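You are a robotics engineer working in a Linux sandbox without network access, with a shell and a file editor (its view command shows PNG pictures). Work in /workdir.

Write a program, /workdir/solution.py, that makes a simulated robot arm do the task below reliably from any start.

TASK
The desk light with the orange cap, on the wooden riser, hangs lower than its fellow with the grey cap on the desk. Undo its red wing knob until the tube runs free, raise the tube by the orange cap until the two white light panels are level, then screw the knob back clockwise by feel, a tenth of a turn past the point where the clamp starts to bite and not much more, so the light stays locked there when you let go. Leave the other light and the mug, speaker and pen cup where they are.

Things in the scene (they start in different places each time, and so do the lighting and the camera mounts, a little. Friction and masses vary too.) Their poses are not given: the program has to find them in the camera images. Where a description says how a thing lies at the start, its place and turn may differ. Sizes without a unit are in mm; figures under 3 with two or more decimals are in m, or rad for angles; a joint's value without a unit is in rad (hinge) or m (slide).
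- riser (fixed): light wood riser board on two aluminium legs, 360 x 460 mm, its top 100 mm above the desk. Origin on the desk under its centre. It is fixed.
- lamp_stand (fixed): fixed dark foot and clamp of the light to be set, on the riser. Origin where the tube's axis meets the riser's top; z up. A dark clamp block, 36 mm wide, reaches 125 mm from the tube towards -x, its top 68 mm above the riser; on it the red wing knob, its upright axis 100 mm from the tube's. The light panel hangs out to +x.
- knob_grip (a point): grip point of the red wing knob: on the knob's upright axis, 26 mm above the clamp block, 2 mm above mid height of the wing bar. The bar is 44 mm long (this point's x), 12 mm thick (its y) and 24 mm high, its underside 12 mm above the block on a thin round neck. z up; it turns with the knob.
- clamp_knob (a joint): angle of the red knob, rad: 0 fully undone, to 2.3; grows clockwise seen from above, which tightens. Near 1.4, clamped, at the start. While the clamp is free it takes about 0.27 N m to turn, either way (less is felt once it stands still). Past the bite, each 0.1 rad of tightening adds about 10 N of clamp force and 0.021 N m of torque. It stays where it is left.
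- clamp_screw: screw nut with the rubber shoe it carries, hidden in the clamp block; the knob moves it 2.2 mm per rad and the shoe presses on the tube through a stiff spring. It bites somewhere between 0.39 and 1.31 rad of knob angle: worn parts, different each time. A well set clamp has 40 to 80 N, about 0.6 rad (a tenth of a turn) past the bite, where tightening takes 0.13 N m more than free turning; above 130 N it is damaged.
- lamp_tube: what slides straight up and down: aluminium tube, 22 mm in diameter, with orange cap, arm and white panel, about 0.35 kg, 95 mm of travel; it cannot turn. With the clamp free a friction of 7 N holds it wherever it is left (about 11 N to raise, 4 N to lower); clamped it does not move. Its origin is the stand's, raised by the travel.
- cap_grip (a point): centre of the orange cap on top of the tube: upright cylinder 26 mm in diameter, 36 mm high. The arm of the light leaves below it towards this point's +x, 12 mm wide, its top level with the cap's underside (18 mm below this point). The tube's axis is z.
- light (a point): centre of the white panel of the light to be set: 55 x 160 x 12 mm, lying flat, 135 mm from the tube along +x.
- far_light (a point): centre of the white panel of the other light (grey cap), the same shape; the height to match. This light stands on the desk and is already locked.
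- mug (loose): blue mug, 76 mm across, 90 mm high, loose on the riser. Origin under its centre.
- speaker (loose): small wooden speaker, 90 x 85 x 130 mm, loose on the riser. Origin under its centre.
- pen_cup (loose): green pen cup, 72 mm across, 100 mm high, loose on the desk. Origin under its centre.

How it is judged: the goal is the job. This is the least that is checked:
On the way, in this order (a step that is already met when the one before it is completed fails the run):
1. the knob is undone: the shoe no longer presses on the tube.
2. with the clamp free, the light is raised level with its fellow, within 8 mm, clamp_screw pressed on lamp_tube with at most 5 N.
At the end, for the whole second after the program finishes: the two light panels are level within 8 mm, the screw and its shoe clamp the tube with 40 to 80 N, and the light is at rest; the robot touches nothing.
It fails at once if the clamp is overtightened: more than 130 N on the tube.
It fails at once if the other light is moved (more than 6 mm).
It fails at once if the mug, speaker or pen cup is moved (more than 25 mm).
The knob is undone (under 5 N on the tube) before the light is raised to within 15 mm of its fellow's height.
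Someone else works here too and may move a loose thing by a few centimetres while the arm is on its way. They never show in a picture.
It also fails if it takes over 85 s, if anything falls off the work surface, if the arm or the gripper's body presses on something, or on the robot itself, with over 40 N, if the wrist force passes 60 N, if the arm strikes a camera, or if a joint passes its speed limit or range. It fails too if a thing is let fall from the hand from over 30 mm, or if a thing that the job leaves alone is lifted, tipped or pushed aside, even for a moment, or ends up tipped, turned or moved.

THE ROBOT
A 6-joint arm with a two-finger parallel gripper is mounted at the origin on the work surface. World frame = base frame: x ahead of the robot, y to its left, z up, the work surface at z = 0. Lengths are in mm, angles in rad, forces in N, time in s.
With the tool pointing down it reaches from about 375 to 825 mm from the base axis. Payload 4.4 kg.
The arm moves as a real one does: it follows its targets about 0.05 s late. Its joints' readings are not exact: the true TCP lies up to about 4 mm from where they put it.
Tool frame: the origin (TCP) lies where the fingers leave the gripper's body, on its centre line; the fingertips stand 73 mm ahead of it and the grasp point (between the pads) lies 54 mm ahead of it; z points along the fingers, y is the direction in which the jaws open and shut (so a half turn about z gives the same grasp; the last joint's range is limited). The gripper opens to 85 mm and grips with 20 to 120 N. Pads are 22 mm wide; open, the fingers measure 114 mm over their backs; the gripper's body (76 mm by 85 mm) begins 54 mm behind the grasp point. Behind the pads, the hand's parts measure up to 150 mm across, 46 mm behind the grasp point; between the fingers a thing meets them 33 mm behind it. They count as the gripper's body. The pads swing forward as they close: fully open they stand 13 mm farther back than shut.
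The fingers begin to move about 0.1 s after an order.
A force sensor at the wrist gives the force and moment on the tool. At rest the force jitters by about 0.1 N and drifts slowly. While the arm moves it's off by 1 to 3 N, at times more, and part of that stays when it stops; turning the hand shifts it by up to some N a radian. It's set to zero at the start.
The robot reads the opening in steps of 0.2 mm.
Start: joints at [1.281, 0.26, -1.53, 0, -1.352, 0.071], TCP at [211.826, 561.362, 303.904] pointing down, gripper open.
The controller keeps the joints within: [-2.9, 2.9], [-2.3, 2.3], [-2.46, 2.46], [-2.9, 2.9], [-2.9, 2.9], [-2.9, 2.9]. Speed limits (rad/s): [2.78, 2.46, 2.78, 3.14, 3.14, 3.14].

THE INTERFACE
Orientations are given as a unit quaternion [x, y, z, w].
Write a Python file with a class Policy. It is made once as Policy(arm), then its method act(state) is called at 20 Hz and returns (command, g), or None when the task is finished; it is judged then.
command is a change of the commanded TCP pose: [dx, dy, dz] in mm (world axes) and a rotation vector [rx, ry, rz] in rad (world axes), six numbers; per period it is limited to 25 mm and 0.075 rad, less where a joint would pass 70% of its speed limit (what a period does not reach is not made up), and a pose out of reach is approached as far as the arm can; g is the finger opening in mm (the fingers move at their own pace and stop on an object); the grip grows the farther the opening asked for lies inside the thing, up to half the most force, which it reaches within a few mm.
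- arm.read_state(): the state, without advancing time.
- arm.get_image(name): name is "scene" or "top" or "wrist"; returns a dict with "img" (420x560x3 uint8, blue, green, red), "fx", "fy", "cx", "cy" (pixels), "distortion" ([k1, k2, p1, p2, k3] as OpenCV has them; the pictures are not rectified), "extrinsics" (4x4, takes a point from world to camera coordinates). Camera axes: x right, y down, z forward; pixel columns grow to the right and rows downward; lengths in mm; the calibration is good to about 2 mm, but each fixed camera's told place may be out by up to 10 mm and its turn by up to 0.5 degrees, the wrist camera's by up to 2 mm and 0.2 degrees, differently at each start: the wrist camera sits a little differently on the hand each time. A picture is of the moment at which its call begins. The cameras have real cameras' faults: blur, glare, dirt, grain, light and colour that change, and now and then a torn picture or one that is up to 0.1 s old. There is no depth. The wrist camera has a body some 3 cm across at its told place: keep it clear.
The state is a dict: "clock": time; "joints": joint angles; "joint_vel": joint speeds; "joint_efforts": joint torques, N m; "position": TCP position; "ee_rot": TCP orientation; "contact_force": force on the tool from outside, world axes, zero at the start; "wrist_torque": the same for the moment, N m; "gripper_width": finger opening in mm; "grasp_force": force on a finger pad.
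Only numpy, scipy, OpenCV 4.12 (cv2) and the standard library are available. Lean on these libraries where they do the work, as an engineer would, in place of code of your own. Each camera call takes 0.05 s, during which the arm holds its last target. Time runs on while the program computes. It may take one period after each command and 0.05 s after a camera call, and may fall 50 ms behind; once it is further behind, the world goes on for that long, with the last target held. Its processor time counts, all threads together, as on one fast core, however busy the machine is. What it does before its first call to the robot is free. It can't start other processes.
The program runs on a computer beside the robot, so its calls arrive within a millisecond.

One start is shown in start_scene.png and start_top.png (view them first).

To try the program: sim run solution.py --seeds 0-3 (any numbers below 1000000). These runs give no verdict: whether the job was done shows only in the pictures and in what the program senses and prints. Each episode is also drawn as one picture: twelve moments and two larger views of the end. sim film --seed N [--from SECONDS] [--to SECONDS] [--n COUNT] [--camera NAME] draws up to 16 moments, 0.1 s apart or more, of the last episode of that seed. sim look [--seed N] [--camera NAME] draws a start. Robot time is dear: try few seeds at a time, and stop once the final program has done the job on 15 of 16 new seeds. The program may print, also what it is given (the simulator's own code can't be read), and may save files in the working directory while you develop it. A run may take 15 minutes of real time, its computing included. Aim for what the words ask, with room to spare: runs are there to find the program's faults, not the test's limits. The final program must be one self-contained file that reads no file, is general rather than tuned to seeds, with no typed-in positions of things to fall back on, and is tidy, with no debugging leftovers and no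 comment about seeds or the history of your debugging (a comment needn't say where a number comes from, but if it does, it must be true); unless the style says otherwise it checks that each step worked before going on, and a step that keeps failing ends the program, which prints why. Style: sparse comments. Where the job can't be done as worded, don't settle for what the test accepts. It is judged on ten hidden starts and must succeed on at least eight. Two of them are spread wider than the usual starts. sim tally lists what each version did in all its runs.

View /workdir/start_scene.png

View /workdir/start_top.png

```bash
cd /workdir; ls -la; sim --help; sim run --help; sim look --help; sim film --help; nproc; python3 -V
```

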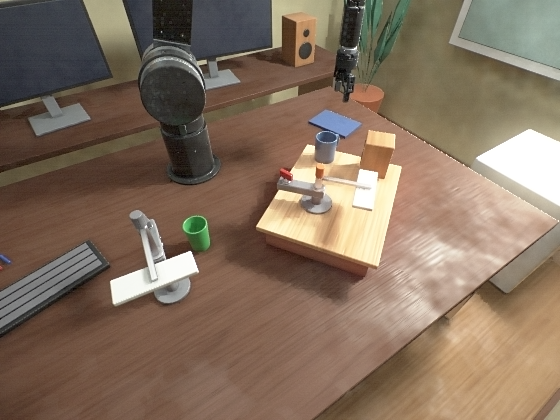

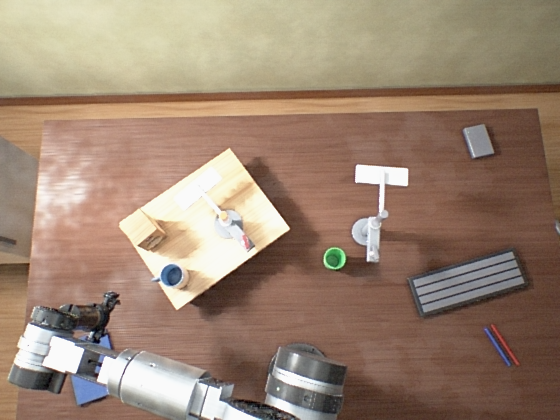

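```text
total 652
drwxr-xr-x  3 agent agent   4096 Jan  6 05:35 .
drwxr-xr-x 23 root  root    4096 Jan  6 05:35 ..
drwxr-xr-x  2 agent agent   4096 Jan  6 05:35 pics
-rw-r--r--  1 agent agent 333036 Jan  1  1970 start_scene.png
-rw-r--r--  1 agent agent 315773 Jan  1  1970 start_top.png
usage: sim [-h] {run,look,film,tally} ...

positional arguments:
  {run,look,film,tally}

options:
  -h, --help            show this help message and exit
usage: sim run [-h] [--seeds SEEDS] [--film] program

positional arguments:
  program

options:
  -h, --help     show this help message and exit
  --seeds SEEDS
  --film
usage: sim look [-h] [--seed SEED] [--camera CAMERA]

options:
  -h, --help       show this help message and exit
  --seed SEED
  --camera CAMERA
usage: sim film [-h] [--seed SEED] [--from START] [--to STOP] [--n N]
                [--camera CAMERA]

options:
  -h, --help       show this help message and exit
  --seed SEED
  --from START
  --to STOP
  --n N
  --camera CAMERA
4
Python 3.13.15
```

```bash
cd /workdir; for s in 0 1 2 3 4 5; do for c in scene top; do sim look --seed $s --camera $c; done; done; sim look --seed 0 --camera wrist; ls -la pics; sim tally
```

```text
picture: /workdir/pics/look_1.png
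picture: /workdir/pics/look_2.png
picture: /workdir/pics/look_3.png
picture: /workdir/pics/look_4.png
picture: /workdir/pics/look_5.png
picture: /workdir/pics/look_6.png
picture: /workdir/pics/look_7.png
picture: /workdir/pics/look_8.png
picture: /workdir/pics/look_9.png
picture: /workdir/pics/look_10.png
picture: /workdir/pics/look_11.png
picture: /workdir/pics/look_12.png
picture: /workdir/pics/look_13.png
total 4196
drwxr-xr-x 2 agent agent   4096 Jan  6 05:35 .
drwxr-xr-x 3 agent agent   4096 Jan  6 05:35 ..
-rw-r--r-- 1 agent agent 510213 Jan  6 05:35 look_1.png
-rw-r--r-- 1 agent agent 269950 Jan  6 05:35 look_10.png
-rw-r--r-- 1 agent agent 512288 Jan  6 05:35 look_11.png
-rw-r--r-- 1 agent agent 268045 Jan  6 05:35 look_12.png
-rw-r--r-- 1 agent agent 356067 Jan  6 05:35 look_13.png
-rw-r--r-- 1 agent agent 259760 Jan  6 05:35 look_2.png
-rw-r--r-- 1 agent agent 280410 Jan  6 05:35 look_3.png
-rw-r--r-- 1 agent agent 252878 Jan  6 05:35 look_4.png
-rw-r--r-- 1 agent agent 275071 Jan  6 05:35 look_5.png
-rw-r--r-- 1 agent agent 423654 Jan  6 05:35 look_6.png
-rw-r--r-- 1 agent agent 267941 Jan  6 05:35 look_7.png
-rw-r--r-- 1 agent agent 310060 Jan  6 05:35 look_8.png
-rw-r--r-- 1 agent agent 274580 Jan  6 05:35 look_9.png
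no runs yet
```

```bash
cd /workdir; python3 -c "
import cv2,numpy as np
im=[cv2.imread(f'pics/look_{i}.png') for i in range(1,14)]
print([i.shape for i in im])
im=[cv2.resize(i,(560,420),interpolation=cv2.INTER_AREA) for i in im]
cv2.imwrite('m1.png',np.vstack([np.hstack(im[0:6:2]),np.hstack(im[1:6:2])]))
cv2.imwrite('m2.png',np.vstack([np.hstack(im[6:12:2]),np.hstack(im[7:12:2])]))
"
```

View /workdir/m1.png

View /workdir/m2.png

View /workdir/pics/look_13.png

```text
[(420, 560, 3), (420, 560, 3), (420, 560, 3), (420, 560, 3), (420, 560, 3), (420, 560, 3), (420, 560, 3), (420, 560, 3), (420, 560, 3), (420, 560, 3), (420, 560, 3), (420, 560, 3), (420, 560, 3)]
```

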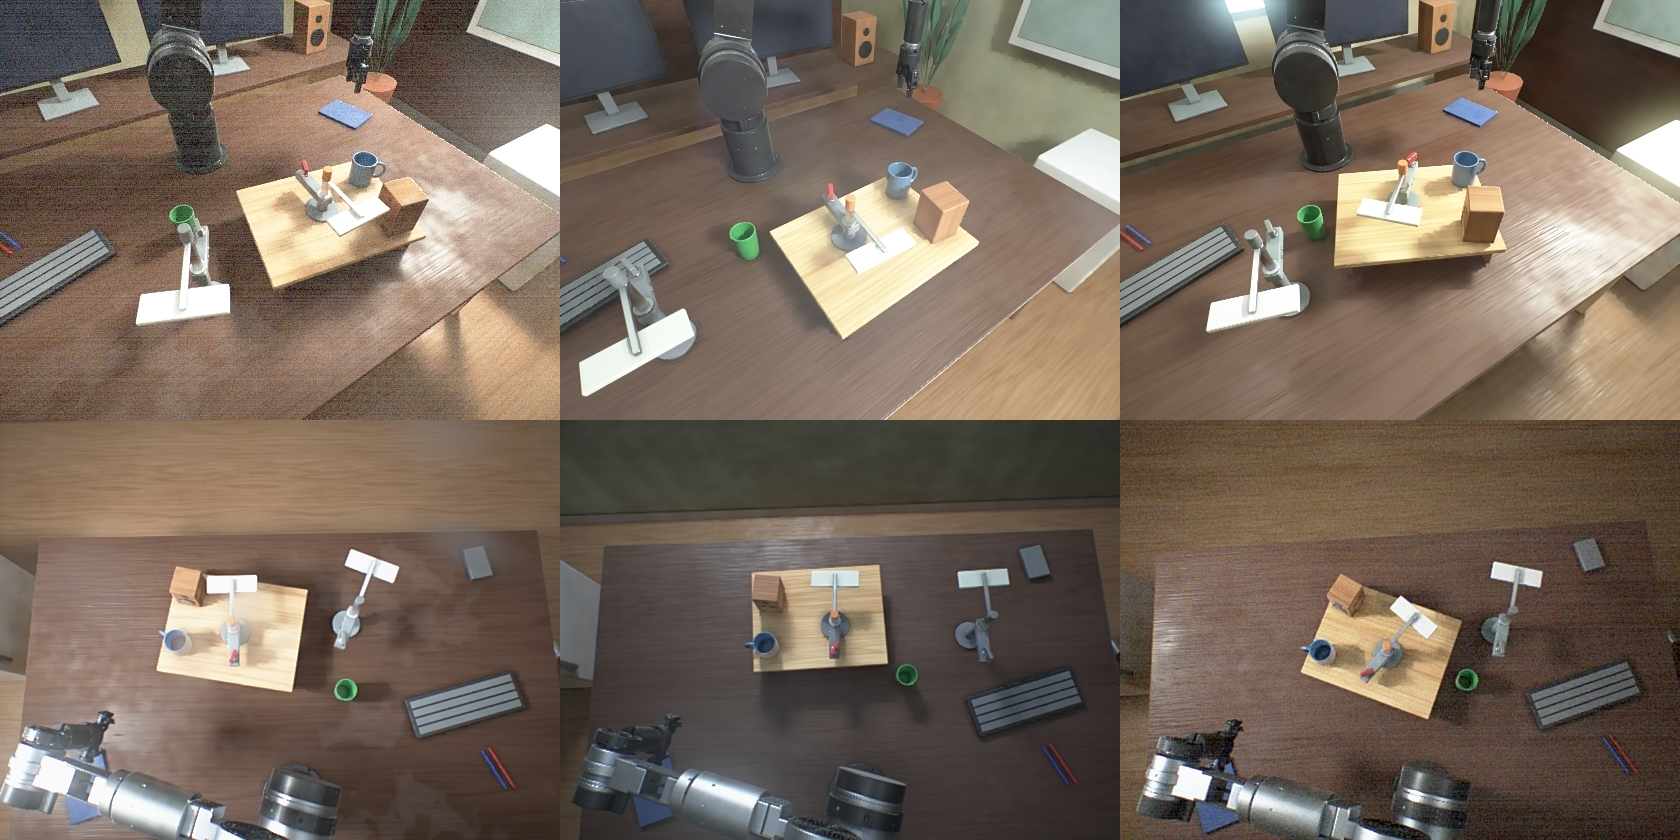

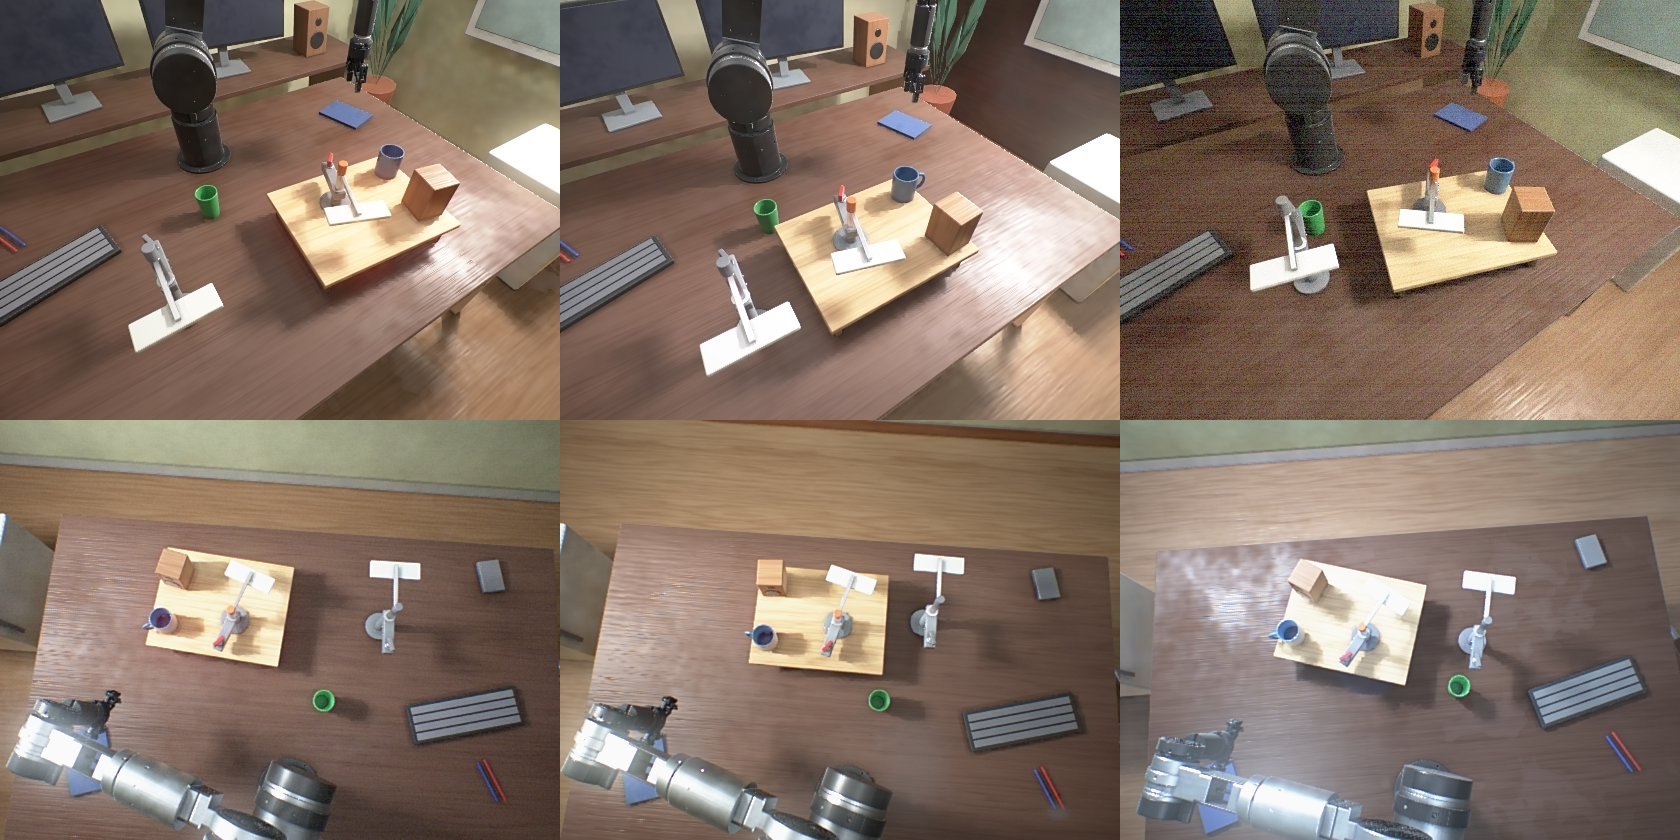

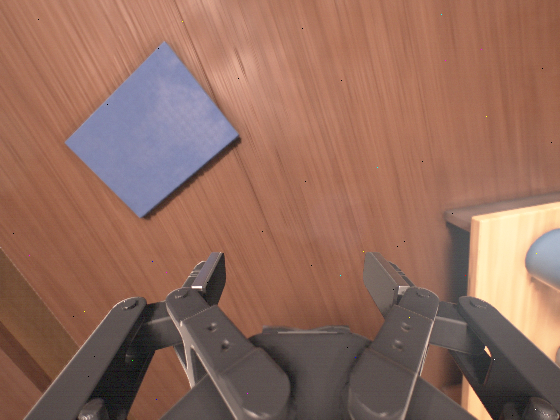

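```bash
cd /workdir; mkdir -p d; cat > probe.py <<'E'
import numpy as np, pickle, time, os
from scipy.spatial.transform import Rotation as R
np.set_printoptions(precision=3,suppress=True,linewidth=150)
class Policy:
    def __init__(s,arm): s.arm=arm
    def act(s,st):
        print(st)
        out={'st':st}
        for n in ('scene','top','wrist'):
            out[n]=[s.arm.get_image(n) for _ in range(3)]
            im=out[n][0]
            print(n,{k:v for k,v in im.items() if k not in('img','extrinsics')})
            T=np.linalg.inv(np.array(im['extrinsics'])); print(T)
        H=np.eye(4);H[:3,:3]=R.from_quat(st['ee_rot']).as_matrix();H[:3,3]=st['position']
        print(H);print(np.linalg.inv(H)@T)
        pickle.dump(out,open(f'd/p{len(os.listdir("d"))}.pk','wb'))
        return None
E
time sim run probe.py --seeds 0
```

```text
seed 0: ran (1.75 s)
  peaks (forces smoothed over 0.04 s; joint_speed as a share of its limit): {'wrist_N': 0.05, 'joint_speed': 0.0}
  printed:
    {'clock': 0.0, 'joints': array([ 1.281,  0.26 , -1.53 ,  0.   , -1.352,  0.071]), 'joint_vel': array([ 0.001, -0.001, -0.002, -0.001, -0.001, -0.   ]), 'joint_efforts': array([  0.032, -56.228,  35.987,  -1.349,  -0.019,   0.02 ]), 'position': array([211.744, 561.142, 303.337]), 'ee_rot': array([ 0.823,  0.569, -0.   ,  0.   ]), 'contact_force': array([0., 0., 0.]), 'wrist_torque': array([-0.   , -0.001,  0.001]), 'grasp_force': 0.0, 'gripper_width': 85.37599999999999}
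    scene {'fx': 305.08333333333337, 'fy': 305.08333333333337, 'cx': 279.7916666666667, 'cy': 209.79166666666666, 'distortion': array([0., 0., 0., 0., 0.])}
    [[   0.512    0.641   -0.572 1009.932]
     [   0.859   -0.379    0.345 -233.29 ]
     [   0.004   -0.667   -0.745  795.604]
     [   0.       0.       0.       1.   ]]
    top {'fx': 467.80125, 'fy': 467.80125, 'cx': 279.5, 'cy': 209.5, 'distortion': array([0., 0., 0., 0., 0.])}
    [[  -0.023   -0.975    0.219  210.378]
     [  -1.       0.023   -0.003   45.018]
     [  -0.003   -0.219   -0.976 1664.041]
     [   0.       0.       0.       1.   ]]
    wrist {'fx': 234.94916666666668, 'fy': 234.94916666666668, 'cx': 279.5, 'cy': 209.5, 'distortion': array([0., 0., 0., 0., 0.])}
    [[  0.936  -0.337  -0.103 229.911]
     [ -0.353  -0.895  -0.271 634.304]
     [ -0.001   0.29   -0.957 372.908]
     [  0.      0.      0.      1.   ]]
    [[  0.353   0.936  -0.    211.744]
     [  0.936  -0.353  -0.001 561.142]
     [ -0.001  -0.     -1.    303.337]
     [  0.      0.      0.      1.   ]]
    [[  0.     -0.957  -0.289  74.794]
     [  1.      0.     -0.001  -8.83 ]
     [  0.001  -0.289   0.957 -69.648]
     [  0.      0.      0.      1.   ]]
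1 run

real	0m3.092s
user	0m0.025s
sys	0m0.004s
```

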